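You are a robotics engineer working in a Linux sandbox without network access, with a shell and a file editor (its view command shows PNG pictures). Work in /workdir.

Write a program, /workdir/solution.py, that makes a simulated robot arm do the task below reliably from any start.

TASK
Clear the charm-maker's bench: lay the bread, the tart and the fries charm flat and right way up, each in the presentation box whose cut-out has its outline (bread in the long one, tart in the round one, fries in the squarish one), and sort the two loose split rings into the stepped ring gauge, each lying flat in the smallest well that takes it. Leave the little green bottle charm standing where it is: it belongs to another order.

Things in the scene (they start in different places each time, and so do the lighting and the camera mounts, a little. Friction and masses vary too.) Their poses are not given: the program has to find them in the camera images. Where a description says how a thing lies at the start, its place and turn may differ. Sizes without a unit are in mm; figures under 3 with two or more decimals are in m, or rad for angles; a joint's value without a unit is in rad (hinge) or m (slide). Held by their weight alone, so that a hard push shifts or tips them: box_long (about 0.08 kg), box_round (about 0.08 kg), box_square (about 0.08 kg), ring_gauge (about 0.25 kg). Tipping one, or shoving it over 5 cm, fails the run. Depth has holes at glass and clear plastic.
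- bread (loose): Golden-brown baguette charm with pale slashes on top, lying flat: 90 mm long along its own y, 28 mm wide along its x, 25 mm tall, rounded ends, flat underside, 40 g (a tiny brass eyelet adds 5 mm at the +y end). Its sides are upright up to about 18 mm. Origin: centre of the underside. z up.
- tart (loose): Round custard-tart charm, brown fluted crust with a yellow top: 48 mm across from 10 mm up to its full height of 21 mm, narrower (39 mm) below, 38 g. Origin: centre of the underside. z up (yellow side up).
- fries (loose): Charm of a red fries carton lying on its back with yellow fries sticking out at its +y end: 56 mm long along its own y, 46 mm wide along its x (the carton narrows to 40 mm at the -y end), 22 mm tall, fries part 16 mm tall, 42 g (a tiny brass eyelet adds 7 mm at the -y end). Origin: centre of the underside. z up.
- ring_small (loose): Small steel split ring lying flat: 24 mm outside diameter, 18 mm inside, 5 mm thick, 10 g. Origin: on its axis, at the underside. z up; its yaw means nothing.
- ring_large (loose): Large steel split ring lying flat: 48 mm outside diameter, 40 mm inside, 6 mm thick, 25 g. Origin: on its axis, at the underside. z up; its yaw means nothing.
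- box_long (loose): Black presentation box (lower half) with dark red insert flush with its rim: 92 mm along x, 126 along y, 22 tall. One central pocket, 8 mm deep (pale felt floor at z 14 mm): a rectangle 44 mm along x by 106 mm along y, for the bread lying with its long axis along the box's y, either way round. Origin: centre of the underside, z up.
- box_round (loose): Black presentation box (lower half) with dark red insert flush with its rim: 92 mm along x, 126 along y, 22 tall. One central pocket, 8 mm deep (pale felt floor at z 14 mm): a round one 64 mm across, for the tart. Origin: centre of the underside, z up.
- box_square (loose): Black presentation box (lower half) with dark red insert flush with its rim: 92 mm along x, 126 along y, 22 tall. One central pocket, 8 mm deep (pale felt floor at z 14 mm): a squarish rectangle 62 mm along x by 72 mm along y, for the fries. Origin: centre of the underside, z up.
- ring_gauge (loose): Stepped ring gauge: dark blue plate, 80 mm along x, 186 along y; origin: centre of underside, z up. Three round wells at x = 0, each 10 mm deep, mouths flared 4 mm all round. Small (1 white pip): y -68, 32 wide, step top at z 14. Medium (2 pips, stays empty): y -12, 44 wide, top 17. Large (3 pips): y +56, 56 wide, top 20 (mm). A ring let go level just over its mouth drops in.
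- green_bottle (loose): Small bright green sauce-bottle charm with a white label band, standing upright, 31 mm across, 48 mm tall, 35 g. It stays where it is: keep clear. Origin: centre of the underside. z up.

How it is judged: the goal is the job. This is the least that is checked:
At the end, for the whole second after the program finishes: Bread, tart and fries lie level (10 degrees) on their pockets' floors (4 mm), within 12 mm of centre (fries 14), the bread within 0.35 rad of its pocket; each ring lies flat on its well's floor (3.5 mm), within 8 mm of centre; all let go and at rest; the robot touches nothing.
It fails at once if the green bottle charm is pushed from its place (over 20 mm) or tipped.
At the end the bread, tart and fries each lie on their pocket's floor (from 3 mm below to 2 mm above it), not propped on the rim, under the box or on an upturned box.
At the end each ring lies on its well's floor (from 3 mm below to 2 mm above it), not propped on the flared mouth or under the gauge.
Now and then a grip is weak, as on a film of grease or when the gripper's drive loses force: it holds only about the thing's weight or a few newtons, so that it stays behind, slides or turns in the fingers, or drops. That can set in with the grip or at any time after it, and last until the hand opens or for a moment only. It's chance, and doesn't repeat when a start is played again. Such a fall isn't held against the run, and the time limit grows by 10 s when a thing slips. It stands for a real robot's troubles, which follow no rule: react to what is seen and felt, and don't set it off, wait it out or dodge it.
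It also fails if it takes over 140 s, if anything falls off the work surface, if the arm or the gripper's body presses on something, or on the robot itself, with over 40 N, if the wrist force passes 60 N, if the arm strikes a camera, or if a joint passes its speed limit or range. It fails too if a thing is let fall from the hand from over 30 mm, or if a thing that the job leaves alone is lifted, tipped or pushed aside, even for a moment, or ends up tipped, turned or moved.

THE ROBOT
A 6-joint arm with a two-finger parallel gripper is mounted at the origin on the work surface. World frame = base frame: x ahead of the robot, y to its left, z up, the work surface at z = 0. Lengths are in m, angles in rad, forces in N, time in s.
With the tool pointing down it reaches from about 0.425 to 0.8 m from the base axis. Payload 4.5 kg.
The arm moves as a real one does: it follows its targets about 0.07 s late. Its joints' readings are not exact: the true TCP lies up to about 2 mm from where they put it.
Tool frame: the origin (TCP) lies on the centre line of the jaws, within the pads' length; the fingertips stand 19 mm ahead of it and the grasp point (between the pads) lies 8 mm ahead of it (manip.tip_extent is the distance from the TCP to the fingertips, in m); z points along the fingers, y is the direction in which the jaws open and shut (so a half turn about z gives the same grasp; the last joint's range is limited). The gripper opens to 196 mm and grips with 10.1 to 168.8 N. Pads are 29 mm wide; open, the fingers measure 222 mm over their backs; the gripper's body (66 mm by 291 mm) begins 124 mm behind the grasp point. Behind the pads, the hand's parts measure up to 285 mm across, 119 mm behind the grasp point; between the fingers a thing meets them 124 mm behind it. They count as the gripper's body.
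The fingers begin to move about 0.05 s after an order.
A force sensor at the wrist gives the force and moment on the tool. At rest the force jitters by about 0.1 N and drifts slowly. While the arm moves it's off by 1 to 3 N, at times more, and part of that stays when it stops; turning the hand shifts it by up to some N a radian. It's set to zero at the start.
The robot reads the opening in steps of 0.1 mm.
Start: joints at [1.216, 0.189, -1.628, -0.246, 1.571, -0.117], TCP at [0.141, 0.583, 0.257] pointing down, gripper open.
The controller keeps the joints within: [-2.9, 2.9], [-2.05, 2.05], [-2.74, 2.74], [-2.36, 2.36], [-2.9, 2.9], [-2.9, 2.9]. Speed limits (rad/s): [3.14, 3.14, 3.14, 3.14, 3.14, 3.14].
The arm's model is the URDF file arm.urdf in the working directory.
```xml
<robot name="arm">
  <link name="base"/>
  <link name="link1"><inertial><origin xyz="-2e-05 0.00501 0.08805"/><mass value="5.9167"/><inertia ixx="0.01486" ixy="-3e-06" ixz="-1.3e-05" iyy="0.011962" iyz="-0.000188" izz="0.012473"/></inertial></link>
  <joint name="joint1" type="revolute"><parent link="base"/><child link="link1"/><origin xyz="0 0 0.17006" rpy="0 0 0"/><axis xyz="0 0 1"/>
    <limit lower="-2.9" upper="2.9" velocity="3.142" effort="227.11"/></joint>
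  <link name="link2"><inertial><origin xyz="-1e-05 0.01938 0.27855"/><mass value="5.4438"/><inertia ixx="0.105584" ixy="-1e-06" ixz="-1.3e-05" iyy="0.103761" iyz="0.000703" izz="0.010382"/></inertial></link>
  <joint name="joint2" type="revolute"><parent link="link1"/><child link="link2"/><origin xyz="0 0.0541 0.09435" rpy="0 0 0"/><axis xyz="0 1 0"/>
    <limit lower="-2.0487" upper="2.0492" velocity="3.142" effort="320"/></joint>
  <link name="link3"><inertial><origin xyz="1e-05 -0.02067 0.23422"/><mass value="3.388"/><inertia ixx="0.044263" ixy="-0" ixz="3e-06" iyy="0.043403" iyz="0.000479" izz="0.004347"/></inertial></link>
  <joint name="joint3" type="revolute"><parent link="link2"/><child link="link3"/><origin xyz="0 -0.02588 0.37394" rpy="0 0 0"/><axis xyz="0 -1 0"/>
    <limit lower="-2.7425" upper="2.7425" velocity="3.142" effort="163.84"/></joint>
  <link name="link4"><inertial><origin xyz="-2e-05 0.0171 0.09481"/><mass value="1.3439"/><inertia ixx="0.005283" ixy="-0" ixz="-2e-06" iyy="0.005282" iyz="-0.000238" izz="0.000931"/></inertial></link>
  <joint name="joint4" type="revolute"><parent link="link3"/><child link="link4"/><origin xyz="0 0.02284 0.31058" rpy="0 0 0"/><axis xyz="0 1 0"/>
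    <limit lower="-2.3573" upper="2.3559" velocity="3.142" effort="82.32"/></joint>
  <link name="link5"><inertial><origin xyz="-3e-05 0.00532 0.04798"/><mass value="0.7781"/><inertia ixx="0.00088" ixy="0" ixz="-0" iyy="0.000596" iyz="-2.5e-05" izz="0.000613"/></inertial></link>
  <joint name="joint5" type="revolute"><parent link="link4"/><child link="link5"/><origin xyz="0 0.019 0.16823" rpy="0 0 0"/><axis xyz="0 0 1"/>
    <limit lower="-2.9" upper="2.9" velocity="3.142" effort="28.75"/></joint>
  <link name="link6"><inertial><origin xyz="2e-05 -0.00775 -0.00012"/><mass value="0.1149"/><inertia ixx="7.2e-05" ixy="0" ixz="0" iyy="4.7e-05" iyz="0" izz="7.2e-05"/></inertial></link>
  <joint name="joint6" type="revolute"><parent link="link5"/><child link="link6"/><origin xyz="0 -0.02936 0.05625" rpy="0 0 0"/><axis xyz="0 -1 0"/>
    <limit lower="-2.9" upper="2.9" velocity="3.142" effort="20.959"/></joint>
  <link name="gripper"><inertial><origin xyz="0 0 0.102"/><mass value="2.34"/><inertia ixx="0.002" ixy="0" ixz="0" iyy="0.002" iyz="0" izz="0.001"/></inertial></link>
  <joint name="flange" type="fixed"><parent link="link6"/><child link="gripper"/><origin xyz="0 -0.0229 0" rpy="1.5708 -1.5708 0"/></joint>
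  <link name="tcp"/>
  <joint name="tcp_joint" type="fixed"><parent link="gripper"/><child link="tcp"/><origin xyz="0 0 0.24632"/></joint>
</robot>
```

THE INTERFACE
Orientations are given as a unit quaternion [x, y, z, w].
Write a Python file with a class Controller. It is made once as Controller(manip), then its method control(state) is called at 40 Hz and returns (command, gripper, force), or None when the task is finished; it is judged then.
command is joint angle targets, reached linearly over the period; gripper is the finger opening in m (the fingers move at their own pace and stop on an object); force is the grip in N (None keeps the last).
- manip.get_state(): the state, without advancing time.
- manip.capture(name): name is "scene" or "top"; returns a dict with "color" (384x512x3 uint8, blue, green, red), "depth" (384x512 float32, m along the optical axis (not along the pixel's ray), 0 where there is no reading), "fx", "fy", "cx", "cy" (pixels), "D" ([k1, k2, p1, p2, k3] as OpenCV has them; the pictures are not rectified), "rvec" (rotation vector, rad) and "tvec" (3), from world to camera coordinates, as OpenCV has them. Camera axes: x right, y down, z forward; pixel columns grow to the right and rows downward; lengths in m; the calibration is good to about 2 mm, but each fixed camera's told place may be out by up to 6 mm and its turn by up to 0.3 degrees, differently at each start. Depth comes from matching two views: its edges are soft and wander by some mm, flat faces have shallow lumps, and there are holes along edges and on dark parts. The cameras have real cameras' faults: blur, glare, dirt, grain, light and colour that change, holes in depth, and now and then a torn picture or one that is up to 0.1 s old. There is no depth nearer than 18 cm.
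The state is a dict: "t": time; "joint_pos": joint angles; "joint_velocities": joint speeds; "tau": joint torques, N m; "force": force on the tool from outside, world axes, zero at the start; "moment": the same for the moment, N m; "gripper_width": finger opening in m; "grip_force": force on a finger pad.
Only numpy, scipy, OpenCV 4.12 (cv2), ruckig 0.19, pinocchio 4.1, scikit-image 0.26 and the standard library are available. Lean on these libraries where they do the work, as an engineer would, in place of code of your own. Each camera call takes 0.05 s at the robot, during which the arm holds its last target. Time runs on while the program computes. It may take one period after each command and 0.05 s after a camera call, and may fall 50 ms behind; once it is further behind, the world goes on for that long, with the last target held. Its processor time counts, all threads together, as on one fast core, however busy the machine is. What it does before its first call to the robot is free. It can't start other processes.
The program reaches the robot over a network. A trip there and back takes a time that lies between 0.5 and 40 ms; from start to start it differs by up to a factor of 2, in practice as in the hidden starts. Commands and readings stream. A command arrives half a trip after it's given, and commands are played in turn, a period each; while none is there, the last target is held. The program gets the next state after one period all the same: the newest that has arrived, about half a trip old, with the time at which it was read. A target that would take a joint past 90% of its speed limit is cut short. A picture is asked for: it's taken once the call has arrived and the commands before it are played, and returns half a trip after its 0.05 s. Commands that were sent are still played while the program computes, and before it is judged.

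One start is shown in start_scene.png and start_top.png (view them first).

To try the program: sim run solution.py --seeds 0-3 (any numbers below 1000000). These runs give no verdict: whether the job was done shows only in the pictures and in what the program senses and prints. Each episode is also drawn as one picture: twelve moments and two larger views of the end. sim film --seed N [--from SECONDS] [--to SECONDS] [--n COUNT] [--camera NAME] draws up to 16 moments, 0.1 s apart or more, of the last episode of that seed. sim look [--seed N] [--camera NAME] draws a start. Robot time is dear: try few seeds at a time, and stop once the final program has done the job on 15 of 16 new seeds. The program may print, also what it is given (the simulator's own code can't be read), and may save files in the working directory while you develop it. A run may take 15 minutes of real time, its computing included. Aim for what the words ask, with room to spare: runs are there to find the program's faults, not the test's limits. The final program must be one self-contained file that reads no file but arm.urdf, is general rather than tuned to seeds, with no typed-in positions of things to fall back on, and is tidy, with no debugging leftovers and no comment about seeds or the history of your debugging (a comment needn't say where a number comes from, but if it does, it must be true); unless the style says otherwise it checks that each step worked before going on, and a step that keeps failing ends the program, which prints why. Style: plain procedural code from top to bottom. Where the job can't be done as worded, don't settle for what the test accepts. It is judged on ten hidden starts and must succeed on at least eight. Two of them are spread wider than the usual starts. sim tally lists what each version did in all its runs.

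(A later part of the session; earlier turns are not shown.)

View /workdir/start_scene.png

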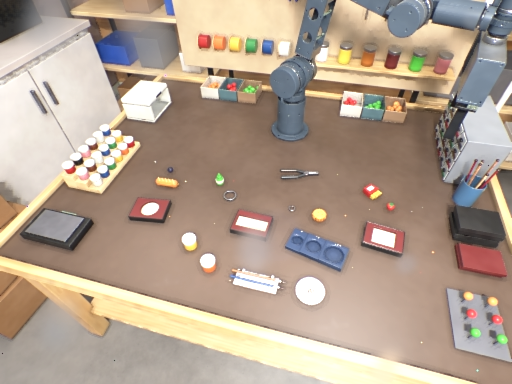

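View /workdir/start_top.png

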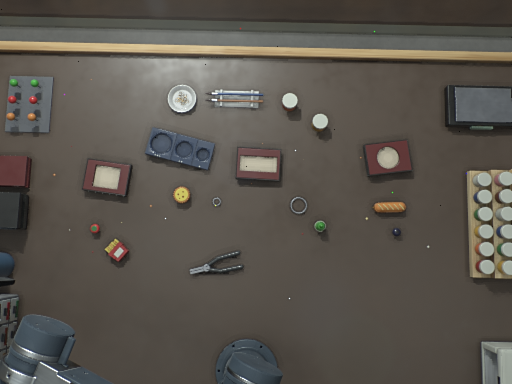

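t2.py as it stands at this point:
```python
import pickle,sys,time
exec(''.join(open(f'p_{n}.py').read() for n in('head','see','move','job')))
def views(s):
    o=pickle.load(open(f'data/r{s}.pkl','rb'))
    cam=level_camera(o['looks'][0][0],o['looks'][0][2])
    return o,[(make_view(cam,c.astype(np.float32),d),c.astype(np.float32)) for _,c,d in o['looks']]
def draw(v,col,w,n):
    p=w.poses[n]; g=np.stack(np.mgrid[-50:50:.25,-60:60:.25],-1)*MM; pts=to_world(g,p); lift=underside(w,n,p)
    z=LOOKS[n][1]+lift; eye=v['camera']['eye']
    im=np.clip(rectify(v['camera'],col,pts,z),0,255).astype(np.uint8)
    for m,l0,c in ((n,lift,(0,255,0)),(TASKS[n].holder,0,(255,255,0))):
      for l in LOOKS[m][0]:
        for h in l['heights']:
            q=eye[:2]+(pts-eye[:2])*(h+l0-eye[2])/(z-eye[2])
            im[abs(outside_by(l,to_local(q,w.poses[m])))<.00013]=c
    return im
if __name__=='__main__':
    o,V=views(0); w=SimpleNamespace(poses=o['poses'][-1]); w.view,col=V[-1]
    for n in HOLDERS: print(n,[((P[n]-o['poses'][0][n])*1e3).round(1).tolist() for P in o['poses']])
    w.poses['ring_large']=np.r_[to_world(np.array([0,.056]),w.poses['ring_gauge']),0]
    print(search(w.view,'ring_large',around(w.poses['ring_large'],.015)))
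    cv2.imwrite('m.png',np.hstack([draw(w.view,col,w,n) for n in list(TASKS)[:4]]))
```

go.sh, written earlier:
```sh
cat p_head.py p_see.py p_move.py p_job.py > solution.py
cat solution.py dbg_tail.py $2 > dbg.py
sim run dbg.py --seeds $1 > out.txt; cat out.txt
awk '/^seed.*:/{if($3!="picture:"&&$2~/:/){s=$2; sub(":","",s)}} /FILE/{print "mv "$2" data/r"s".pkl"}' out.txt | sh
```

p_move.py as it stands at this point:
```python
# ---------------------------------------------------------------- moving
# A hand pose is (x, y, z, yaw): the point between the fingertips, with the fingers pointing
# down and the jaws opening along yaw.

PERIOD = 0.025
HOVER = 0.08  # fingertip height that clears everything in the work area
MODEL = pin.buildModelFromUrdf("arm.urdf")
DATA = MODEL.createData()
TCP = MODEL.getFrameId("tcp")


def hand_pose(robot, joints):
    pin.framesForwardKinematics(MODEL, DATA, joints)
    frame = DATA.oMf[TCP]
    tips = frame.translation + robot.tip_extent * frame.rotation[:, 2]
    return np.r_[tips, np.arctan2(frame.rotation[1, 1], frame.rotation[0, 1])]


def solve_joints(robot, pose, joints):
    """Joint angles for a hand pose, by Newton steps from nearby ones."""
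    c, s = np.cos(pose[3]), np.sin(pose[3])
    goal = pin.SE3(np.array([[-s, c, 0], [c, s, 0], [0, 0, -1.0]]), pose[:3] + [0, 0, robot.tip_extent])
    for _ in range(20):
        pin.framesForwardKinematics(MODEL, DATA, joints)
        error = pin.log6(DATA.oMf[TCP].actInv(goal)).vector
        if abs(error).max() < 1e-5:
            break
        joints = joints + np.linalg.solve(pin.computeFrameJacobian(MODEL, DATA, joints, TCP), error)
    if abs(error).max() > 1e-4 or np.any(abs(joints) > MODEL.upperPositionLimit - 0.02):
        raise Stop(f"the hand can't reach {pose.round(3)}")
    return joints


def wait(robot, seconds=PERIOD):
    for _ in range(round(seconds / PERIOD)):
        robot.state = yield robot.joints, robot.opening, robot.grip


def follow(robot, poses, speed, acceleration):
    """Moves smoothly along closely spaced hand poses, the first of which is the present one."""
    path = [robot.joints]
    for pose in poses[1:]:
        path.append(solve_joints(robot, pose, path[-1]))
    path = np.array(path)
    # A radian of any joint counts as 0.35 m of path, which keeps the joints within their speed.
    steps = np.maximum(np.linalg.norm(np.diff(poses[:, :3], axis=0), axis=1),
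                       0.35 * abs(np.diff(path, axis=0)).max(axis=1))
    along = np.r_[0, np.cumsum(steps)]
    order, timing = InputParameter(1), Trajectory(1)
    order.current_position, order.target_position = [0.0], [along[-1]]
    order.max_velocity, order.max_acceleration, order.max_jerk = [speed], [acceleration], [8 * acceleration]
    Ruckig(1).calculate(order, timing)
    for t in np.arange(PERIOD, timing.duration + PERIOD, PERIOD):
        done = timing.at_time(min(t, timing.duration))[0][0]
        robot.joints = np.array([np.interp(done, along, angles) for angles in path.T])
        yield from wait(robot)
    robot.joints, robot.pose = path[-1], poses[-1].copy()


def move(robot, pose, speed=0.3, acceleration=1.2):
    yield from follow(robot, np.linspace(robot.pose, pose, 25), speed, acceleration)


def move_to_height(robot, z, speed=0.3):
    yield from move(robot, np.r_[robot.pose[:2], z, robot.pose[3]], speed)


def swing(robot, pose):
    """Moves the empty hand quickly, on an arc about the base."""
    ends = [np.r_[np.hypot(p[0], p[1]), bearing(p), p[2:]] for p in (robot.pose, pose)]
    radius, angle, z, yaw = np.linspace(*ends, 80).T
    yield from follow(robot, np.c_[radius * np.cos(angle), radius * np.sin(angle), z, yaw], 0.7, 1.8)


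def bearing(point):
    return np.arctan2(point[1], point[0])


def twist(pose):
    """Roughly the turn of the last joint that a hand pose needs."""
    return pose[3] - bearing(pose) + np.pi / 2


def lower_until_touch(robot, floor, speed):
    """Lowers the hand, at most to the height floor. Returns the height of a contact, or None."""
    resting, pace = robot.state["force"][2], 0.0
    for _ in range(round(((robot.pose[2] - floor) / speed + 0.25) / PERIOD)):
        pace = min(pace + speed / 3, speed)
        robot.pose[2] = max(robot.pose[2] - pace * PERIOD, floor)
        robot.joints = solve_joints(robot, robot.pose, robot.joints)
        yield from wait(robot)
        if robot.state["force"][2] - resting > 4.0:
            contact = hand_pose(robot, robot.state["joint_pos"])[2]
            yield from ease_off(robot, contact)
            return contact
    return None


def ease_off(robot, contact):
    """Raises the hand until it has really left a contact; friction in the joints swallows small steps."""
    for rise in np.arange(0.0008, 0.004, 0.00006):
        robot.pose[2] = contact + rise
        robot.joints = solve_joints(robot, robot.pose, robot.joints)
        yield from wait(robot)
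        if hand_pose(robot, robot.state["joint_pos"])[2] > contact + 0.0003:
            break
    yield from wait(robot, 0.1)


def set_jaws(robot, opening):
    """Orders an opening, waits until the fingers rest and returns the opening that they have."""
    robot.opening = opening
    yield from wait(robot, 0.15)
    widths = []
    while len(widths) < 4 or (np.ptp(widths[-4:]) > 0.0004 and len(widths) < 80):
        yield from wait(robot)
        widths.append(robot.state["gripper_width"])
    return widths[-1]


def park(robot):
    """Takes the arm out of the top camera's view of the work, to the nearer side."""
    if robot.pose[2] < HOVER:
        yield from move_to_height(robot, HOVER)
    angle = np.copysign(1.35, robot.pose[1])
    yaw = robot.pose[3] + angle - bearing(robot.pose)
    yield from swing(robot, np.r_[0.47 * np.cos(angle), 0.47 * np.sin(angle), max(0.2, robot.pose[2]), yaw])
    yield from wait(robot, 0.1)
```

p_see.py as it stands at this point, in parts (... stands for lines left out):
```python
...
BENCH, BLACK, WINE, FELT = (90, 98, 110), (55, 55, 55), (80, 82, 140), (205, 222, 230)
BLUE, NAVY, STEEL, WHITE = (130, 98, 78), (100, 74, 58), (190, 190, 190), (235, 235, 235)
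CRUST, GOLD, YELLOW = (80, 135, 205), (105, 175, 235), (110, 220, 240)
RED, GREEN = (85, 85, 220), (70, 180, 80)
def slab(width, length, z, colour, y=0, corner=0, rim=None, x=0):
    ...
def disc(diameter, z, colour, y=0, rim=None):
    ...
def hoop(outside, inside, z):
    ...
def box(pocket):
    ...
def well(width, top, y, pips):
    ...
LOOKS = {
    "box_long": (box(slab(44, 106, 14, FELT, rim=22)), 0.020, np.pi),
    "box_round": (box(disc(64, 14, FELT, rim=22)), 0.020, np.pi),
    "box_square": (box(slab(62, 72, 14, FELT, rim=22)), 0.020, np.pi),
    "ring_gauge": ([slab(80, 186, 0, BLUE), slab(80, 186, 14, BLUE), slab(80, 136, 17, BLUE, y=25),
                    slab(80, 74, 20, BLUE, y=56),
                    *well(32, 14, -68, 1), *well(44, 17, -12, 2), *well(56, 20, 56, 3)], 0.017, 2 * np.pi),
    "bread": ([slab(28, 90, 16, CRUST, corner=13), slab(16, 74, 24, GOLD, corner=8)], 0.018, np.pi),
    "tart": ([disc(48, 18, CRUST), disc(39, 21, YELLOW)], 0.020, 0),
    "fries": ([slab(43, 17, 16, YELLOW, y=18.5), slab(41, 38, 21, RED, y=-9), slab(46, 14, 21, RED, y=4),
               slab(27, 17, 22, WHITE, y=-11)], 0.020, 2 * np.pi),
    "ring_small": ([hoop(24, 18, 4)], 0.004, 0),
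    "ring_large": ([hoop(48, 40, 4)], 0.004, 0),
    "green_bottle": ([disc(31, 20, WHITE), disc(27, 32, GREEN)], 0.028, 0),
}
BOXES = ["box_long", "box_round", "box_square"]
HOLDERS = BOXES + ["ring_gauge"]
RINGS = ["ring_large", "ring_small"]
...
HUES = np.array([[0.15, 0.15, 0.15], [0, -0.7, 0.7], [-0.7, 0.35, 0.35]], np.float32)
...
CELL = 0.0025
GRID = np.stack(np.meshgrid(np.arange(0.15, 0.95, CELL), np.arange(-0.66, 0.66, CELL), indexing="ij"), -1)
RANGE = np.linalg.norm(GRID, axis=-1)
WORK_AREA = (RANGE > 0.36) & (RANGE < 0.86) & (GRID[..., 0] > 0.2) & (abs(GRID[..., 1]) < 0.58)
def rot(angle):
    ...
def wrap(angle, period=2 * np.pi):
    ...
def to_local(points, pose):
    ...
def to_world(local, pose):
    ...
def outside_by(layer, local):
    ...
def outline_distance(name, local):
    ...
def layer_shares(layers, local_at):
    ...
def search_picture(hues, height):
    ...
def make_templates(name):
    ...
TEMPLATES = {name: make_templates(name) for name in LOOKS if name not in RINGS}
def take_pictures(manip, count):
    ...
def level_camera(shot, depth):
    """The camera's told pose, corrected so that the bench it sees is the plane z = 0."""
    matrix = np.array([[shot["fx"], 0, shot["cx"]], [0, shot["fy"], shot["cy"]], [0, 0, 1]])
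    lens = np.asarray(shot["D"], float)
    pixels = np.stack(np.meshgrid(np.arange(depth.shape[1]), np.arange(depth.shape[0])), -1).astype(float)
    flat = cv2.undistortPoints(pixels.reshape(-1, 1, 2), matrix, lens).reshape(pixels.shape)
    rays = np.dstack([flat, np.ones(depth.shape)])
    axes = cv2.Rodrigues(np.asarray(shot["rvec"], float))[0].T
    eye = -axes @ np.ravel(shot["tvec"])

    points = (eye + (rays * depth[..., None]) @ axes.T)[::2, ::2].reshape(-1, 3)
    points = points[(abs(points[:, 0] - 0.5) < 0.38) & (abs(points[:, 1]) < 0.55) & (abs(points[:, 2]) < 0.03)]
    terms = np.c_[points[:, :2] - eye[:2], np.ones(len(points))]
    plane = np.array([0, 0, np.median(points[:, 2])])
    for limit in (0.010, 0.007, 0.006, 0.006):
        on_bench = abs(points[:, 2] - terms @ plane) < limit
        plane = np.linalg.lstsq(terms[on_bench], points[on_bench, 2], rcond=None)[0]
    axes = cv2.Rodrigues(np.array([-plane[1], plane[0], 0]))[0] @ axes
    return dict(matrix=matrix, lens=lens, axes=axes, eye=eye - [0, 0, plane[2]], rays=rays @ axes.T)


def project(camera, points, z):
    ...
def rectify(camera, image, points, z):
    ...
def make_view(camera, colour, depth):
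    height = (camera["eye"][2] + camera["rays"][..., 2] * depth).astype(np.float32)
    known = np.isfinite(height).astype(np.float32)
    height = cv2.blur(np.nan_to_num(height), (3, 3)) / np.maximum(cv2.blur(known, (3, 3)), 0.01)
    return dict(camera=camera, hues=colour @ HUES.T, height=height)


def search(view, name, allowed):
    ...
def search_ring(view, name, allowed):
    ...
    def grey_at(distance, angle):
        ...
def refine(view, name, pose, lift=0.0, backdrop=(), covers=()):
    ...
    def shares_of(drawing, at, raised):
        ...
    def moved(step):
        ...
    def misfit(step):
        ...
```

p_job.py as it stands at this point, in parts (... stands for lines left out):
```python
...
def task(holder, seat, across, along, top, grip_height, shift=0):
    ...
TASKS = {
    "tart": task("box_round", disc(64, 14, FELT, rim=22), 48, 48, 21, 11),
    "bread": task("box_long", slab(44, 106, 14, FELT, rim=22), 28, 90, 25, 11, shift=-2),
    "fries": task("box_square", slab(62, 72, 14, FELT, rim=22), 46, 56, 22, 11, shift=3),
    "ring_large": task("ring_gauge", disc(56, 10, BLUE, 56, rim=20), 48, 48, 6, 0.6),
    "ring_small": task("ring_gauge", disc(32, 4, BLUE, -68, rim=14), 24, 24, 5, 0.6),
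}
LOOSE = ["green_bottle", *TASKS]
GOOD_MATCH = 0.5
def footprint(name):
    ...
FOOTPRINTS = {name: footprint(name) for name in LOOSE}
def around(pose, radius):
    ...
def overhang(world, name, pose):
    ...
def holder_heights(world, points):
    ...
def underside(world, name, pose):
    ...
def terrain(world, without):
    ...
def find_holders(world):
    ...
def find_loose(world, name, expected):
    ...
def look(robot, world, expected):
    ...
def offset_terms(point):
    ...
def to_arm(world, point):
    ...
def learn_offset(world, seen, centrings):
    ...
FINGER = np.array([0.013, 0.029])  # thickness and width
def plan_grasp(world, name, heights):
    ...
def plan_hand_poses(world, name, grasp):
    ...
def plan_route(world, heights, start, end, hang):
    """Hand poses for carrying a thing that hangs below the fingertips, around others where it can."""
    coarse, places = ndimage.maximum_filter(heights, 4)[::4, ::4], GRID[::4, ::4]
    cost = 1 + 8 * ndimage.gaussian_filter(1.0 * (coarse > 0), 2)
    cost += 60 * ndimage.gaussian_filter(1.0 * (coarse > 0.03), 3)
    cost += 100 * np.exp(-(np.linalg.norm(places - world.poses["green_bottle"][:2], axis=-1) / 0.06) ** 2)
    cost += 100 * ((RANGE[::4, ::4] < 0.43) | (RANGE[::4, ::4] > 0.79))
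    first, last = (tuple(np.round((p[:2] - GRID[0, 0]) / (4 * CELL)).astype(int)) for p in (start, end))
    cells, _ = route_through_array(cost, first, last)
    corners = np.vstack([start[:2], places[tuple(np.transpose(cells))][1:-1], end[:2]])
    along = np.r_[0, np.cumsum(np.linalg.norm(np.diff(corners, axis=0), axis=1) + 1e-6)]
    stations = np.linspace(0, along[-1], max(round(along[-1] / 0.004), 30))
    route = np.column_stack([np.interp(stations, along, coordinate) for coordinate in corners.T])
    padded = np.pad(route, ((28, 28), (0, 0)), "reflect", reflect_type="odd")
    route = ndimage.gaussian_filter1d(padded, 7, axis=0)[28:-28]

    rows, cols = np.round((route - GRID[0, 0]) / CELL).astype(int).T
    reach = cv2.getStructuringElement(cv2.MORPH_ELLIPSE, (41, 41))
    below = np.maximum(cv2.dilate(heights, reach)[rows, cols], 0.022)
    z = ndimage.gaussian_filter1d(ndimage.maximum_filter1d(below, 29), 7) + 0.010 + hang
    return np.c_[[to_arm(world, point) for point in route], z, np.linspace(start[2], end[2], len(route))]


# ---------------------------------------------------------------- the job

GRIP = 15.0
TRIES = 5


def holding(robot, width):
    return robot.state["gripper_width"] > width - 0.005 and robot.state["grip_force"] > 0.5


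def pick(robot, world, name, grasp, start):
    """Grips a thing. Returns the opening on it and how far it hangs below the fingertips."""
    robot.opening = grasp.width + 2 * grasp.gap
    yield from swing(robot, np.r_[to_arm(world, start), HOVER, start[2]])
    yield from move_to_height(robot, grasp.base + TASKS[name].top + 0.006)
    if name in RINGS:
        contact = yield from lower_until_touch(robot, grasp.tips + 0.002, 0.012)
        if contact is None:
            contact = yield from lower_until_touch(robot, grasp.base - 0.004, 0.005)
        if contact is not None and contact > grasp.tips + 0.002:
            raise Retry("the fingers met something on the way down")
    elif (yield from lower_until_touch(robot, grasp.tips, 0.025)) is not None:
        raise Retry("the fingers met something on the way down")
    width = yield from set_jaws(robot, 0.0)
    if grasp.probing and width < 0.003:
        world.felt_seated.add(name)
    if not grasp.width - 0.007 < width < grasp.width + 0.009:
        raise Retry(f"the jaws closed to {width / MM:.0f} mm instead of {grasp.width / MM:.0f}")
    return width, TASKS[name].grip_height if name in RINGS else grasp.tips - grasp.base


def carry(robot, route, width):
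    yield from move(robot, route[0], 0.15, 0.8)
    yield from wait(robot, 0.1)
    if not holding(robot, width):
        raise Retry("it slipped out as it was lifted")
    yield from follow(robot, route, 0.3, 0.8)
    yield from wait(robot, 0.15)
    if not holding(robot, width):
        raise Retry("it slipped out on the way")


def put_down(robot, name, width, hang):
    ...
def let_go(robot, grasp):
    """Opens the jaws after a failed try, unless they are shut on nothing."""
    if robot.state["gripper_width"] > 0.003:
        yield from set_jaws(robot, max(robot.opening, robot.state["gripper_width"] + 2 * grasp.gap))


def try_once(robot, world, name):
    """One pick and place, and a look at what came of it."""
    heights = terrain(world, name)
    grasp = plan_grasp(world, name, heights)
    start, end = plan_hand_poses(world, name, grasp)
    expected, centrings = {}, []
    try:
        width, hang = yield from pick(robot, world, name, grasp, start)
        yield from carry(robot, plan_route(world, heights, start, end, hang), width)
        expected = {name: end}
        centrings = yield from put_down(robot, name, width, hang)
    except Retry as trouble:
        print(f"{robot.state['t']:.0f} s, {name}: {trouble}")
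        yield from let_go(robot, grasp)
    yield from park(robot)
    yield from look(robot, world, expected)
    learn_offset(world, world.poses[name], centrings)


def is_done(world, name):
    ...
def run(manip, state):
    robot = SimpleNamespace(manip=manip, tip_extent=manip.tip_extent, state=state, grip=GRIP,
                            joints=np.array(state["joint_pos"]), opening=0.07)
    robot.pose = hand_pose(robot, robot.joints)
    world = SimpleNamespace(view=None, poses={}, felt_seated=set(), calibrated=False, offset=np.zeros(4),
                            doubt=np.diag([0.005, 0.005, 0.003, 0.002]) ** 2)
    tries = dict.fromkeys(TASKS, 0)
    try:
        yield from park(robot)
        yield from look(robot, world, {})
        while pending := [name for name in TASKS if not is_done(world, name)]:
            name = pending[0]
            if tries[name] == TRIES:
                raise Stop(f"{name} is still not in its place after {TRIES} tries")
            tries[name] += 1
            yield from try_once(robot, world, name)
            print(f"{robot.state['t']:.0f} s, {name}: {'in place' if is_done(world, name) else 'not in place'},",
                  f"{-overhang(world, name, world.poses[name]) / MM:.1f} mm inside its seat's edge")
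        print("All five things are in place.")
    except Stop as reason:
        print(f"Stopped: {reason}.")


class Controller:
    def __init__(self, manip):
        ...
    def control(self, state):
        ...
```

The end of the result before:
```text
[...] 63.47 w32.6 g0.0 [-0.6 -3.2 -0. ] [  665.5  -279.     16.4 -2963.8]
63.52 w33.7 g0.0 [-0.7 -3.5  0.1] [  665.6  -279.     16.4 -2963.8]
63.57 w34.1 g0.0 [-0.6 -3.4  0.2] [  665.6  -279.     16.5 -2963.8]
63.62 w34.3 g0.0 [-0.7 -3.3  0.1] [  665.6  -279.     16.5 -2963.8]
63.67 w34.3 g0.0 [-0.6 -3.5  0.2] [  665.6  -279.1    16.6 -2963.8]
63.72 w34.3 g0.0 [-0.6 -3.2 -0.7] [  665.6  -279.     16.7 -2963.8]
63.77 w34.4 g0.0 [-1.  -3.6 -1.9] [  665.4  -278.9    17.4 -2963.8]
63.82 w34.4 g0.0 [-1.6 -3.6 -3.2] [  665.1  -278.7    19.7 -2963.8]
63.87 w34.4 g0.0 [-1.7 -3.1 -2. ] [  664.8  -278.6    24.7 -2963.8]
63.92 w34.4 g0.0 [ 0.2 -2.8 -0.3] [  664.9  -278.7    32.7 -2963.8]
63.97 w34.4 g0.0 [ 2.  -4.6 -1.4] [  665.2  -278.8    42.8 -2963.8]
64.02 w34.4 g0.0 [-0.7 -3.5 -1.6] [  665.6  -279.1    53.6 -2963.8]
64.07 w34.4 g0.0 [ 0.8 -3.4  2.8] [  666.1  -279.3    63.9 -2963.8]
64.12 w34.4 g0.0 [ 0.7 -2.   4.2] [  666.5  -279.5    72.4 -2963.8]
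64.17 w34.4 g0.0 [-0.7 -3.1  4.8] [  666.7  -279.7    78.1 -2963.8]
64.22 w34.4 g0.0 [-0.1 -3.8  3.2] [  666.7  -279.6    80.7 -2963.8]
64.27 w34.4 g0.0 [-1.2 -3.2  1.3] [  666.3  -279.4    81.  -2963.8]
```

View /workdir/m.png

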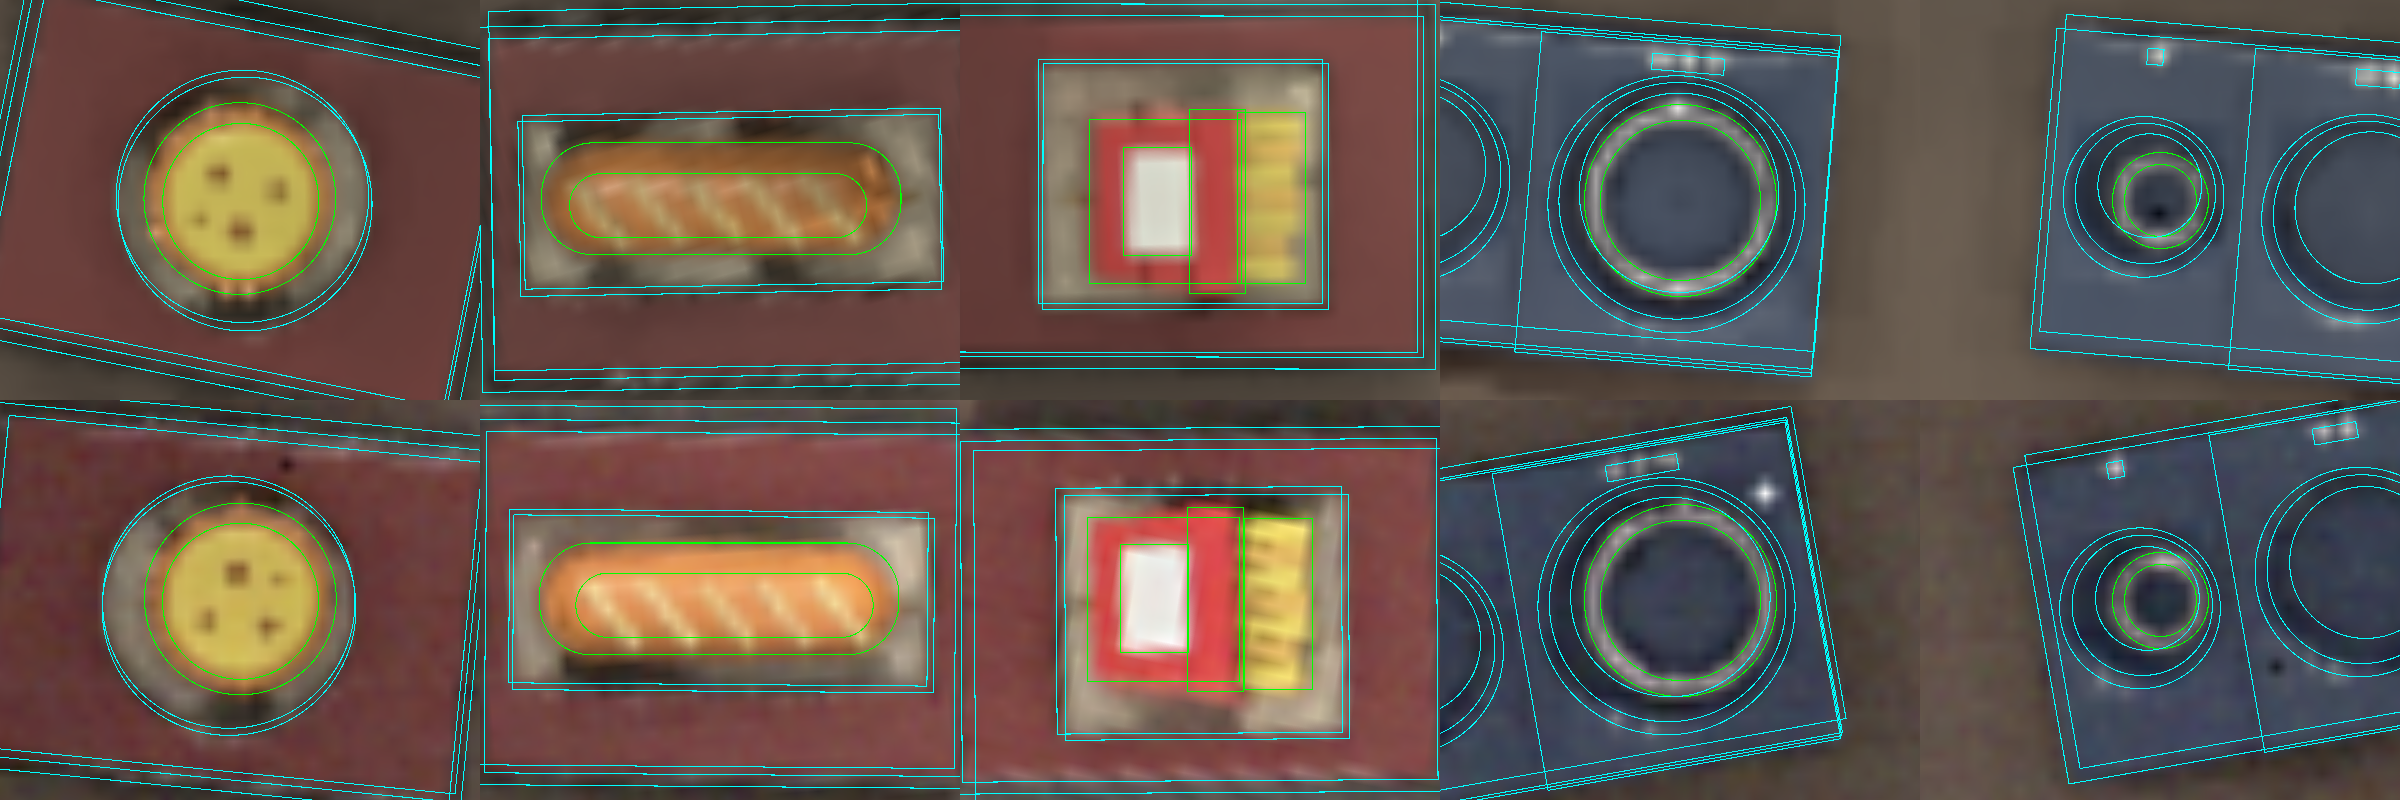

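```bash
cd /workdir; cat > t5.py <<'E'
from t2 import *
rb=SimpleNamespace(tip_extent=.019)
def events(s):
    o=pickle.load(open(f'data/r{s}.pkl','rb'));S=np.array(o['states']); P=o['poses']
    held=(S[:,12]==0)&(S[:,2]>10); d=np.diff(held.astype(int)); on=np.flatnonzero(d>0)+1; off=np.flatnonzero(d<0)
    H=lambda i: hand_pose(rb,S[i,6:12])
    ev=[(H(a),H(b)) for a,b in zip(on,off) if b-a>2][:6]
    obs=[]
    def row(h,p,k): 
        a=h[3]+k*np.pi/2; n=np.array([np.cos(a),np.sin(a)]); return n@offset_terms(p), n@(h[:2]-p[:2])
    obs+=[('tartA',*row(ev[0][1],P[1]['tart'],0)),('tartB',*row(ev[1][1],P[1]['tart'],0))]
    for i,n in enumerate(list(TASKS)[1:]):
        a,b=ev[i+2]; p0,p1=P[i+1][n],P[i+2][n]
        obs.append((n[-5:]+'J',*row(b,p1,0)))
        r0,r1=row(a,p0,1),row(b,p1,1); obs.append((n[-5:]+'P',r1[0]-r0[0],r1[1]-r0[1]))
    pl=level_camera(o['looks'][0][0],o['looks'][0][2]); sh=o['looks'][0][0]; e=-cv2.Rodrigues(sh['rvec'])[0].T@sh['tvec']
    return obs,(pl['eye'][2]-e[2])
for s in map(int,sys.argv[1:]):
    obs,dz=events(s); A=np.array([o[1] for o in obs]); b=np.array([o[2] for o in obs])
    pr=np.diag(1/np.array([.005,.005,.003,.004])**2)
    f=lambda k: np.linalg.solve(A[k].T@A[k]/1e-6+pr,A[k].T@b[k]/1e-6)
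    x=f(slice(0,8)); 
    print(s,'dz %.1f'%(dz*1e3),(x*1e3).round(1),'res',((b-A@x)*1e3).round(1),'| J only',((b-A@f([0,1,2,4]))*1e3).round(1)[6:],'J+P',((b-A@f(slice(0,6)))*1e3).round(1)[6:])
E
python3 t5.py 0 1 3 4 5 6 7
```

```text
Traceback (most recent call last):
  File "/workdir/t5.py", line 19, in <module>
    obs,dz=events(s); A=np.array([o[1] for o in obs]); b=np.array([o[2] for o in obs])
           ~~~~~~^^^
  File "/workdir/t5.py", line 13, in events
    a,b=ev[i+2]; p0,p1=P[i+1][n],P[i+2][n]
        ~~^^^^^
IndexError: list index out of range
```

```bash
cd /workdir; sed -i 's/if b-a>2\]/if b-a>=0]/; s/held=(S\[:,12\]==0)&(S\[:,2\]>10)/held=(S[:,12]==0)\&(S[:,2]>3)/' t5.py; python3 t5.py 0 1 3 4 5 6 7
```

```text
0 dz -4.3 [-3.2  1.2  4.3  2.9] res [ 0.3  0.1 -1.8 -0.3 -0.5  0.1 -1.3 -0.7  0.3  0.4] | J only [-2.1 -1.1  0.9  0.7] J+P [-1.8 -0.9  0.7  0.7]
1 dz 3.6 [ 3.3 -1.9  1.1  0.6] res [-0.   1.  -0.5  2.  -0.4 -0.6 -0.6 -1.8 -2.  -0.8] | J only [-1.  -1.3 -2.4 -0.2] J+P [-1.6 -2.9 -2.9 -2.1]
3 dz -4.8 [-0.9 -0.6  0.9  3.4] res [-1.3  0.2 -0.4 -1.8 -0.9 -0.3 -1.6  0.5  0.2 -4. ] | J only [-1.5  1.6  0.3 -2.5] J+P [-2.4  0.7 -0.7 -4.9]
4 dz -3.5 [3.6 1.1 4.2 2.2] res [-0.2 -0.4 -1.6 -0.  -0.7  0.9  0.6  0.2 -1.4 -2.4] | J only [ 0.7  0.3 -1.6 -2.8] J+P [ 0.9  0.3 -1.8 -2.2]
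5 dz 9.0 [-0.   1.3  2.8 -0.8] res [ 0.1 -0.2  0.3  0.4  0.6  0.3  1.1 -0.1 -0.6 -1.3] | J only [ 1.6  0.4 -0.2 -1.2] J+P [ 1.5  0.1 -0.3 -1.5]
6 dz -5.6 [ 4.  -2.8 -2.   5. ] res [ 0.3 -0.1  0.6  0.3  0.   0.2 -0.1 -0.7 -0.5  1.2] | J only [-0.3 -2.8 -0.2  3.5] J+P [-0.6 -2.2  0.2  2.8]
7 dz 3.1 [ 5.2  0.4 -2.6  1. ] res [ 0.5 -0.5 -0.2 -0.1 -0.1 -0.6  0.5 -0.4 -1.9 -0.5] | J only [ 2.   0.5 -0.7  0.1] J+P [ 1.4 -1.5 -1.1 -1.1]
```

```bash
cd /workdir; python3 - <<'E'
s=open('p_move.py').read()
s=s.replace('''    resting, pace = robot.state["force"][2], 0.0
''','''    yield from wait(robot, 0.15)
    resting, pace = robot.state["force"][2], 0.0
''').replace('/ speed + 0.25) / PERIOD','/ speed + 0.15) / PERIOD')
s=s.replace('''        robot.pose[2] = max(robot.pose[2] - pace * PERIOD, floor)
        robot.joints = solve_joints(robot, robot.pose, robot.joints)
        yield from wait(robot)
''','''        yield from step_to_height(robot, max(robot.pose[2] - pace * PERIOD, floor))
''')
a=s.index('    for rise in np.arange'); b=s.index('def set_jaws')
s=s[:a]+'''    for rise in np.arange(0.001, 0.004, 0.0001):
        yield from step_to_height(robot, contact + rise)
        if hand_pose(robot, robot.state["joint_pos"])[2] > contact + 0.0003:
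            break
    yield from step_to_height(robot, contact + 0.001)
    yield from wait(robot, 0.1)


'''+s[b:]
s=s.replace('''def lower_until_touch''','''def step_to_height(robot, z):
    robot.pose[2] = z
    robot.joints = solve_joints(robot, robot.pose, robot.joints)
    yield from wait(robot)


def lower_until_touch''')
open('p_move.py','w').write(s)

s=open('p_see.py').read()
s=s.replace('''    return dict(matrix=matrix, lens=lens, axes=axes, eye=eye - [0, 0, plane[2]], rays=rays @ axes.T)''','''    # The bench's apparent height is put down half to the camera's place and half to its depth readings.
    bias = plane[2] / 2
    return dict(matrix=matrix, lens=lens, axes=axes, eye=eye - [0, 0, bias], bias=bias, rays=rays @ axes.T)''')
s=s.replace('''camera["rays"][..., 2] * depth).astype''','''camera["rays"][..., 2] * depth - camera["bias"]).astype''')
open('p_see.py','w').write(s)

s=open('p_job.py').read()
s=s.replace('0.003, 0.002]) ** 2','0.003, 0.003]) ** 2')
s=s.replace('''def holding(robot, width):
    return robot.state["gripper_width"] > width - 0.005 and robot.state["grip_force"] > 0.5
''','''def holding(robot):
    """Whether anything is between the jaws, however weakly or askew it is held."""
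    return robot.state["gripper_width"] > 0.003
''')
s=s.replace('holding(robot, width)','holding(robot)').replace('def carry(robot, route, width)','def carry(robot, route)').replace('hang), width)','hang))')
s=s.replace('if grasp.probing and width < 0.003:','if grasp.probing and not holding(robot):')
s=s.replace('''    held = holding(robot)
    yield from set_jaws(robot, width + 0.012)
    if not held:
        raise Retry("it slipped out as it was lowered")
''','''    if not holding(robot):
        raise Retry("it slipped out as it was lowered")
    yield from set_jaws(robot, width + 0.012)
''')
s=s.replace('''    """Opens the jaws after a failed try, unless they are shut on nothing."""
    if robot.state["gripper_width"] > 0.003:
''','''    """Opens the jaws after a failed grip; jaws shut on nothing stay shut, to leave with most room."""
    if holding(robot):
''')
s=s.replace('7) + 0.010 + hang','7) + 0.012 + hang')
open('p_job.py','w').write(s)
E
cat > inj.py <<'E'

# ---- injected drops
_carry=carry; INJ={'n':0}; _rng=np.random.default_rng(); _try=try_once; DONE=set()
def try_once(robot,world,name):
    INJ['name']=name
    yield from _try(robot,world,name)
def carry(robot,route):
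    n=INJ['name']; g=_carry(robot,route)
    if n in DONE or len(DONE)>=4 or _rng.random()<.15:
        yield from g; return
    DONE.add(n); k=int(_rng.uniform(0.05,1)*(len(route)-1)); w=robot.state['gripper_width']; left=None
    cmd=next(g)
    while True:
        if left is None and robot.pose[2]>route[0,2]-1e-4 and np.linalg.norm(hand_pose(robot,cmd[0])[:2]-route[k,:2])<.01:
            left=5; print('   INJECT',n,route[k].round(3),k,len(route))
        if left: cmd=(cmd[0],w+.004,cmd[2]); left-=1
        st=yield cmd
        try: cmd=g.send(st)
        except StopIteration: return
E
time sh go.sh 8-11 inj.py | grep -v -e offset -e 'jaws.*f 15'
```

```text
seed 8: ran (106.44 s, 5.69 s of it while the program computed)
  peaks (forces smoothed over 0.04 s; joint_speed as a share of its limit): {'wrist_N': 11.36, 'joint_speed': 0.64}
  printed:
       look t=2.9 gauge 0.88 _long 0.91 round 0.90 quare 0.83 ottle 0.84 tart 0.95 bread 0.93 fries 0.92 large 0.90 small 0.82
       grasp tart {'at': [0.398, 0.2717, 0.0], 'width': 0.048, 'gap': 0.012, 'tips': 0.011, 'base': 0.0, 'room': 0.03, 'probing': 0.0}
       INJECT tart [ 0.578  0.325  0.045 -0.   ] 51 153
    9 s, tart: it slipped out on the way
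       look t=12.4 ottle 0.86 tart 0.33 tart 0.97 bread 0.92 fries 0.92 large 0.86 small 0.82
    12 s, tart: not in place, -362.3 mm inside its seat's edge
       grasp tart {'at': [0.5918, 0.3294, 0.0], 'width': 0.048, 'gap': 0.012, 'tips': 0.011, 'base': 0.0, 'room': 0.03, 'probing': 0.0}
       touch 24.8 (floor 21.0 v 5)
       look t=27.2 ottle 0.85 tart 0.92 bread 0.89 fries 0.91 large 0.91 small 0.81
    27 s, tart: in place, 2.8 mm inside its seat's edge
       grasp bread {'at': [0.4273, -0.3069, 0.1854], 'width': 0.028, 'gap': 0.012, 'tips': 0.011, 'base': 0.0, 'room': 0.03, 'probing': 0.0}
       INJECT bread [ 0.547  0.019  0.045 -2.97 ] 95 105
    33 s, bread: it slipped out on the way
       look t=35.9 ottle 0.86 tart 0.92 bread 0.32 bread 0.78 fries 0.92 large 0.90 small 0.83
    36 s, bread: not in place, -8.8 mm inside its seat's edge
       grasp bread {'at': [0.5264, 0.0258, 0.3493], 'width': 0.028, 'gap': 0.012, 'tips': 0.0256, 'base': 0.0146, 'room': 0.03, 'probing': 0.0}
       jaws 28.0 f 14.9
       touch 24.8 (floor 21.0 v 5)
       look t=46.6 ottle 0.84 tart 0.92 bread 0.84 fries 0.92 large 0.90 small 0.83
    47 s, bread: in place, 6.4 mm inside its seat's edge
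       grasp fries {'at': [0.4083, 0.1317, 5.4982], 'width': 0.046, 'gap': 0.012, 'tips': 0.011, 'base': 0.0, 'room': 0.0218, 'probing': 0.0}
       INJECT fries [ 0.44   0.192  0.045 -0.533] 17 44
    52 s, fries: it slipped out on the way
       look t=55.0 ottle 0.86 tart 0.91 bread 0.85 fries 0.28 fries 0.87 large 0.90 small 0.83
    55 s, fries: not in place, -80.6 mm inside its seat's edge
       grasp fries {'at': [0.4433, 0.1994, 7.3432], 'width': 0.056, 'gap': 0.012, 'tips': 0.011, 'base': 0.0, 'room': 0.0107, 'probing': 0.0}
       touch 25.0 (floor 21.0 v 5)
       look t=65.9 ottle 0.87 tart 0.92 bread 0.83 fries 0.89 large 0.90 small 0.82
    66 s, fries: in place, 7.1 mm inside its seat's edge
       grasp ring_large {'at': [0.3522, -0.386, 0.0], 'width': 0.048, 'gap': 0.012, 'tips': 0.002, 'base': 0.0, 'room': 0.03, 'probing': 0.0}
       touch 0.8 (floor -4.0 v 5)
       INJECT ring_large [ 0.502 -0.232  0.035 -3.174] 52 81
    74 s, ring_large: it slipped out on the way
       look t=76.9 ottle 0.85 tart 0.91 bread 0.83 fries 0.90 large 0.00 large 0.87 small 0.82
    77 s, ring_large: not in place, -88.5 mm inside its seat's edge
       grasp ring_large {'at': [0.5129, -0.2293, 1.5708], 'width': 0.048, 'gap': 0.012, 'tips': 0.002, 'base': 0.0, 'room': 0.03, 'probing': 0.0}
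       touch 0.8 (floor -4.0 v 5)
       touch 20.8 (floor 16.0 v 5)
       look t=89.6 ottle 0.85 tart 0.92 bread 0.84 fries 0.90 large 0.89 small 0.82
    90 s, ring_large: in place, 2.8 mm inside its seat's edge
       grasp ring_small {'at': [0.331, 0.2712, 0.0], 'width': 0.024, 'gap': 0.012, 'tips': 0.002, 'base': 0.0, 'room': 0.03, 'probing': 0.0}
       touch 0.5 (floor -4.0 v 5)
       touch 14.9 (floor 10.0 v 5)
       look t=105.1 ottle 0.87 tart 0.92 bread 0.84 fries 0.90 large 0.90 small 0.84
    105 s, ring_small: in place, 2.0 mm inside its seat's edge
    All five things are in place.
    FILE data/r_0.038333.pkl
seed 9: ran (103.32 s, 6.69 s of it while the program computed)
  peaks (forces smoothed over 0.04 s; joint_speed as a share of its limit): {'wrist_N': 12.7, 'joint_speed': 0.64}
  printed:
       look t=3.0 gauge 0.88 _long 0.90 round 0.93 quare 0.86 ottle 0.89 tart 0.77 bread 0.79 fries 0.85 large 0.92 small 0.84
       grasp tart {'at': [0.3247, 0.2786, 0.0], 'width': 0.048, 'gap': 0.012, 'tips': 0.011, 'base': 0.0, 'room': 0.03, 'probing': 0.0}
       INJECT tart [ 0.454 -0.063  0.045  0.   ] 99 160
    10 s, tart: it slipped out on the way
       look t=12.4 ottle 0.91 tart 0.08 tart 0.91 bread 0.82 fries 0.88 large 0.91 small 0.84
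    12 s, tart: not in place, -205.1 mm inside its seat's edge
       grasp tart {'at': [0.4602, -0.0761, 0.0], 'width': 0.048, 'gap': 0.012, 'tips': 0.011, 'base': 0.0, 'room': 0.03, 'probing': 0.0}
       touch 30.3 (floor 28.0 v 20)
       look t=25.8 ottle 0.90 tart 0.72 bread 0.82 fries 0.88 large 0.91 small 0.83
    26 s, tart: in place, 3.4 mm inside its seat's edge
       grasp bread {'at': [0.502, 0.08, 1.5172], 'width': 0.028, 'gap': 0.012, 'tips': 0.011, 'base': 0.0, 'room': 0.03, 'probing': 0.0}
       INJECT bread [ 0.603 -0.289  0.045 -2.555] 108 158
    33 s, bread: it slipped out on the way
       look t=35.3 ottle 0.91 tart 0.73 bread 0.20 bread 0.90 fries 0.88 large 0.91 small 0.83
    35 s, bread: not in place, -143.7 mm inside its seat's edge
       grasp bread {'at': [0.6095, -0.2991, 3.6929], 'width': 0.028, 'gap': 0.012, 'tips': 0.011, 'base': 0.0, 'room': 0.0251, 'probing': 0.0}
       touch 24.7 (floor 21.0 v 5)
       look t=46.0 ottle 0.90 tart 0.72 bread 0.67 bread 0.67 fries 0.88 large 0.91 small 0.83
    46 s, bread: in place, 5.2 mm inside its seat's edge
       grasp fries {'at': [0.4847, 0.2716, 4.2019], 'width': 0.046, 'gap': 0.012, 'tips': 0.011, 'base': 0.0, 'room': 0.03, 'probing': 0.0}
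       INJECT fries [0.527 0.372 0.045 0.186] 33 51
    53 s, fries: it slipped out on the way
       look t=55.8 ottle 0.89 tart 0.66 tart 0.66 bread 0.63 bread 0.63 fries 0.13 fries 0.71 large 0.91 small 0.84
    56 s, fries: not in place, -72.4 mm inside its seat's edge
       grasp fries {'at': [0.5152, 0.3743, 4.3458], 'width': 0.056, 'gap': 0.012, 'tips': 0.011, 'base': 0.0, 'room': 0.0113, 'probing': 0.0}
       touch 28.4 (floor 28.0 v 20)
       look t=65.4 ottle 0.90 tart 0.67 tart 0.67 bread 0.65 bread 0.65 fries 0.71 large 0.91 small 0.85
    65 s, fries: in place, 5.1 mm inside its seat's edge
       grasp ring_large {'at': [0.5261, -0.0612, 0.0], 'width': 0.048, 'gap': 0.012, 'tips': 0.002, 'base': 0.0, 'room': 0.03, 'probing': 0.0}
       touch 0.7 (floor -4.0 v 5)
       INJECT ring_large [ 0.534  0.043  0.035 -3.073] 27 67
    73 s, ring_large: it slipped out on the way
       look t=75.9 ottle 0.89 tart 0.69 tart 0.69 bread 0.65 bread 0.65 fries 0.71 large 0.00 large 0.91 small 0.86
    76 s, ring_large: not in place, -123.1 mm inside its seat's edge
       grasp ring_large {'at': [0.5411, 0.0615, 0.0], 'width': 0.048, 'gap': 0.012, 'tips': 0.002, 'base': 0.0, 'room': 0.03, 'probing': 0.0}
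       touch 0.6 (floor -4.0 v 5)
       touch 20.8 (floor 16.0 v 5)
       look t=88.6 ottle 0.89 tart 0.66 tart 0.66 bread 0.64 bread 0.64 fries 0.70 fries 0.70 large 0.92 small 0.84
    89 s, ring_large: in place, 3.2 mm inside its seat's edge
       grasp ring_small {'at': [0.463, -0.1463, 0.0], 'width': 0.024, 'gap': 0.012, 'tips': 0.002, 'base': 0.0, 'room': 0.03, 'probing': 0.0}
       touch 0.6 (floor -4.0 v 5)
       touch 14.8 (floor 10.0 v 5)
       look t=101.9 ottle 0.90 tart 0.72 bread 0.68 bread 0.68 fries 0.73 large 0.93 small 0.87
    102 s, ring_small: in place, 2.4 mm inside its seat's edge
    All five things are in place.
    FILE data/r_0.000677.pkl
seed 10: ran (105.67 s, 5.72 s of it while the program computed)
  peaks (forces smoothed over 0.04 s; joint_speed as a share of its limit): {'wrist_N': 16.0, 'joint_speed': 0.64}
  printed:
       look t=2.9 gauge 0.90 _long 0.95 round 0.95 quare 0.93 ottle 0.87 tart 0.97 bread 0.94 fries 0.93 large 0.86 small 0.75
       grasp tart {'at': [0.5355, -0.0642, 0.0], 'width': 0.048, 'gap': 0.012, 'tips': 0.011, 'base': 0.0, 'room': 0.03, 'probing': 0.0}
       touch 24.8 (floor 21.0 v 5)
       look t=16.2 ottle 0.88 tart 0.78 bread 0.94 fries 0.93 large 0.88 small 0.76
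    16 s, tart: in place, 1.2 mm inside its seat's edge
       grasp bread {'at': [0.4471, -0.2017, 5.8264], 'width': 0.028, 'gap': 0.012, 'tips': 0.011, 'base': 0.0, 'room': 0.03, 'probing': 0.0}
       jaws 27.9 f 14.9
       touch 25.2 (floor 21.0 v 5)
       look t=28.1 ottle 0.88 tart 0.79 bread 0.78 fries 0.93 large 0.88 small 0.81
    28 s, bread: in place, 4.4 mm inside its seat's edge
       grasp fries {'at': [0.4234, 0.3656, 1.644], 'width': 0.046, 'gap': 0.012, 'tips': 0.011, 'base': 0.0, 'room': 0.0262, 'probing': 0.0}
       INJECT fries [ 0.481  0.226  0.045 -1.829] 43 227
    36 s, fries: it slipped out on the way
       look t=39.1 ottle 0.87 tart 0.79 bread 0.78 fries 0.04 fries 0.89 large 0.88 small 0.80
    39 s, fries: not in place, -528.3 mm inside its seat's edge
       grasp fries {'at': [0.4817, 0.2119, 1.3008], 'width': 0.046, 'gap': 0.009, 'tips': 0.011, 'base': 0.0, 'room': 0.0081, 'probing': 0.0}
       touch 31.8 (floor 28.0 v 20)
       look t=50.5 ottle 0.87 tart 0.79 bread 0.79 fries 0.85 large 0.89 small 0.81
    50 s, fries: in place, 2.8 mm inside its seat's edge
       grasp ring_large {'at': [0.3985, 0.1655, 0.0], 'width': 0.048, 'gap': 0.012, 'tips': 0.002, 'base': 0.0, 'room': 0.03, 'probing': 0.0}
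       touch 0.4 (floor -4.0 v 5)
       INJECT ring_large [0.4   0.229 0.035 0.053] 14 69
    58 s, ring_large: it slipped out on the way
       look t=61.0 ottle 0.88 tart 0.76 bread 0.73 fries 0.82 large 0.00 large 0.88 small 0.77
    61 s, ring_large: not in place, -166.8 mm inside its seat's edge
       grasp ring_large {'at': [0.4037, 0.2413, 0.0], 'width': 0.048, 'gap': 0.012, 'tips': 0.002, 'base': 0.0, 'room': 0.03, 'probing': 0.0}
       touch 0.6 (floor -4.0 v 5)
       touch 20.8 (floor 16.0 v 5)
       look t=72.5 ottle 0.87 tart 0.76 bread 0.73 fries 0.82 large 0.89 small 0.76
    73 s, ring_large: in place, 2.6 mm inside its seat's edge
       grasp ring_small {'at': [0.3272, -0.3278, 0.0], 'width': 0.024, 'gap': 0.012, 'tips': 0.002, 'base': 0.0, 'room': 0.03, 'probing': 0.0}
       touch 0.6 (floor -4.0 v 5)
       INJECT ring_small [ 0.567  0.194  0.035 -2.901] 164 178
    81 s, ring_small: it slipped out on the way
       look t=84.2 ottle 0.86 tart 0.77 bread 0.73 fries 0.82 large 0.89 small 0.00 small 0.81
    84 s, ring_small: not in place, -34.4 mm inside its seat's edge
       grasp ring_small {'at': [0.5638, 0.1933, 0.2618], 'width': 0.024, 'gap': 0.006, 'tips': 0.002, 'base': 0.0, 'room': 0.004, 'probing': 0.0}
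       touch 0.7 (floor -4.0 v 5)
       touch 14.7 (floor 10.0 v 5)
       look t=96.3 ottle 0.88 tart 0.77 bread 0.73 fries 0.82 large 0.90 small 0.87
    96 s, ring_small: not in place, 0.0 mm inside its seat's edge
       grasp ring_small {'at': [0.5647, 0.2398, 0.5817], 'width': 0.024, 'gap': 0.006, 'tips': 0.017, 'base': 0.014, 'probing': 1.0}
       touch 14.8 (floor 10.0 v 5)
       jaws 0.4 f 0.0
    102 s, ring_small: the jaws closed to 0 mm instead of 24
       look t=104.3 ottle 0.89 tart 0.78 bread 0.73 fries 0.82 large 0.90 small 0.85
    104 s, ring_small: in place, 0.3 mm inside its seat's edge
    All five things are in place.
    FILE data/r_0.034034.pkl
seed 11: ran (56.23 s, 3.34 s of it while the program computed)
  peaks (forces smoothed over 0.04 s; joint_speed as a share of its limit): {'wrist_N': 4.63, 'joint_speed': 0.64}
  printed:
       look t=2.7 gauge 0.88 _long 0.92 round 0.94 quare 0.93 ottle 0.87 tart 0.81 bread 0.76 fries 0.93 large 0.88 small 0.85
       grasp tart {'at': [0.5227, -0.3918, 0.0], 'width': 0.048, 'gap': 0.012, 'tips': 0.011, 'base': 0.0, 'room': 0.03, 'probing': 0.0}
       INJECT tart [ 0.572 -0.293  0.045 -3.142] 33 47
    9 s, tart: it slipped out on the way
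       look t=11.4 ottle 0.89 tart 0.14 tart 0.75 bread 0.92 fries 0.91 large 0.87 small 0.86
    11 s, tart: not in place, -60.9 mm inside its seat's edge
       grasp tart {'at': [0.5508, -0.2813, 1.309], 'width': 0.048, 'gap': 0.012, 'tips': 0.0112, 'base': 0.0002, 'room': 0.0122, 'probing': 0.0}
       touch 24.5 (floor 21.0 v 5)
       look t=24.0 ottle 0.88 tart 0.83 bread 0.91 fries 0.91 large 0.88 small 0.85
    24 s, tart: not in place, -5.1 mm inside its seat's edge
       grasp tart {'at': [0.6137, -0.2959, 0.0], 'width': 0.048, 'gap': 0.012, 'tips': 0.0258, 'base': 0.0148, 'room': 0.03, 'probing': 0.0}
    28 s, tart: it slipped out as it was lifted
       look t=30.4 ottle 0.88 tart 0.78 bread 0.91 fries 0.90 large 0.88 small 0.85
    30 s, tart: not in place, -3.6 mm inside its seat's edge
       grasp tart {'at': [0.6153, -0.2956, 0.0], 'width': 0.048, 'gap': 0.012, 'tips': 0.0255, 'base': 0.0145, 'room': 0.03, 'probing': 0.0}
       touch 25.3 (floor 21.0 v 5)
       look t=42.7 ottle 0.89 tart 0.80 bread 0.92 fries 0.90 large 0.87 small 0.85
    43 s, tart: not in place, -1.8 mm inside its seat's edge
       grasp tart {'at': [0.627, -0.2788, 0.0], 'width': 0.048, 'gap': 0.012, 'tips': 0.0252, 'base': 0.0142, 'room': 0.03, 'probing': 0.0}
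       touch 25.0 (floor 21.0 v 5)
       look t=54.9 ottle 0.87 tart 0.79 bread 0.92 fries 0.91 large 0.88 small 0.85
    55 s, tart: not in place, -1.8 mm inside its seat's edge
    Stopped: tart is still not in its place after 5 tries.
    FILE data/r_0.004802.pkl
seed 8 drawn, picture: /workdir/pics/film_31_8.png
seed 9 drawn, picture: /workdir/pics/film_31_9.png
seed 10 drawn, picture: /workdir/pics/film_31_10.png
seed 11 drawn, picture: /workdir/pics/film_31_11.png
4 run

real	3m30.451s
user	0m0.047s
sys	0m0.025s
```

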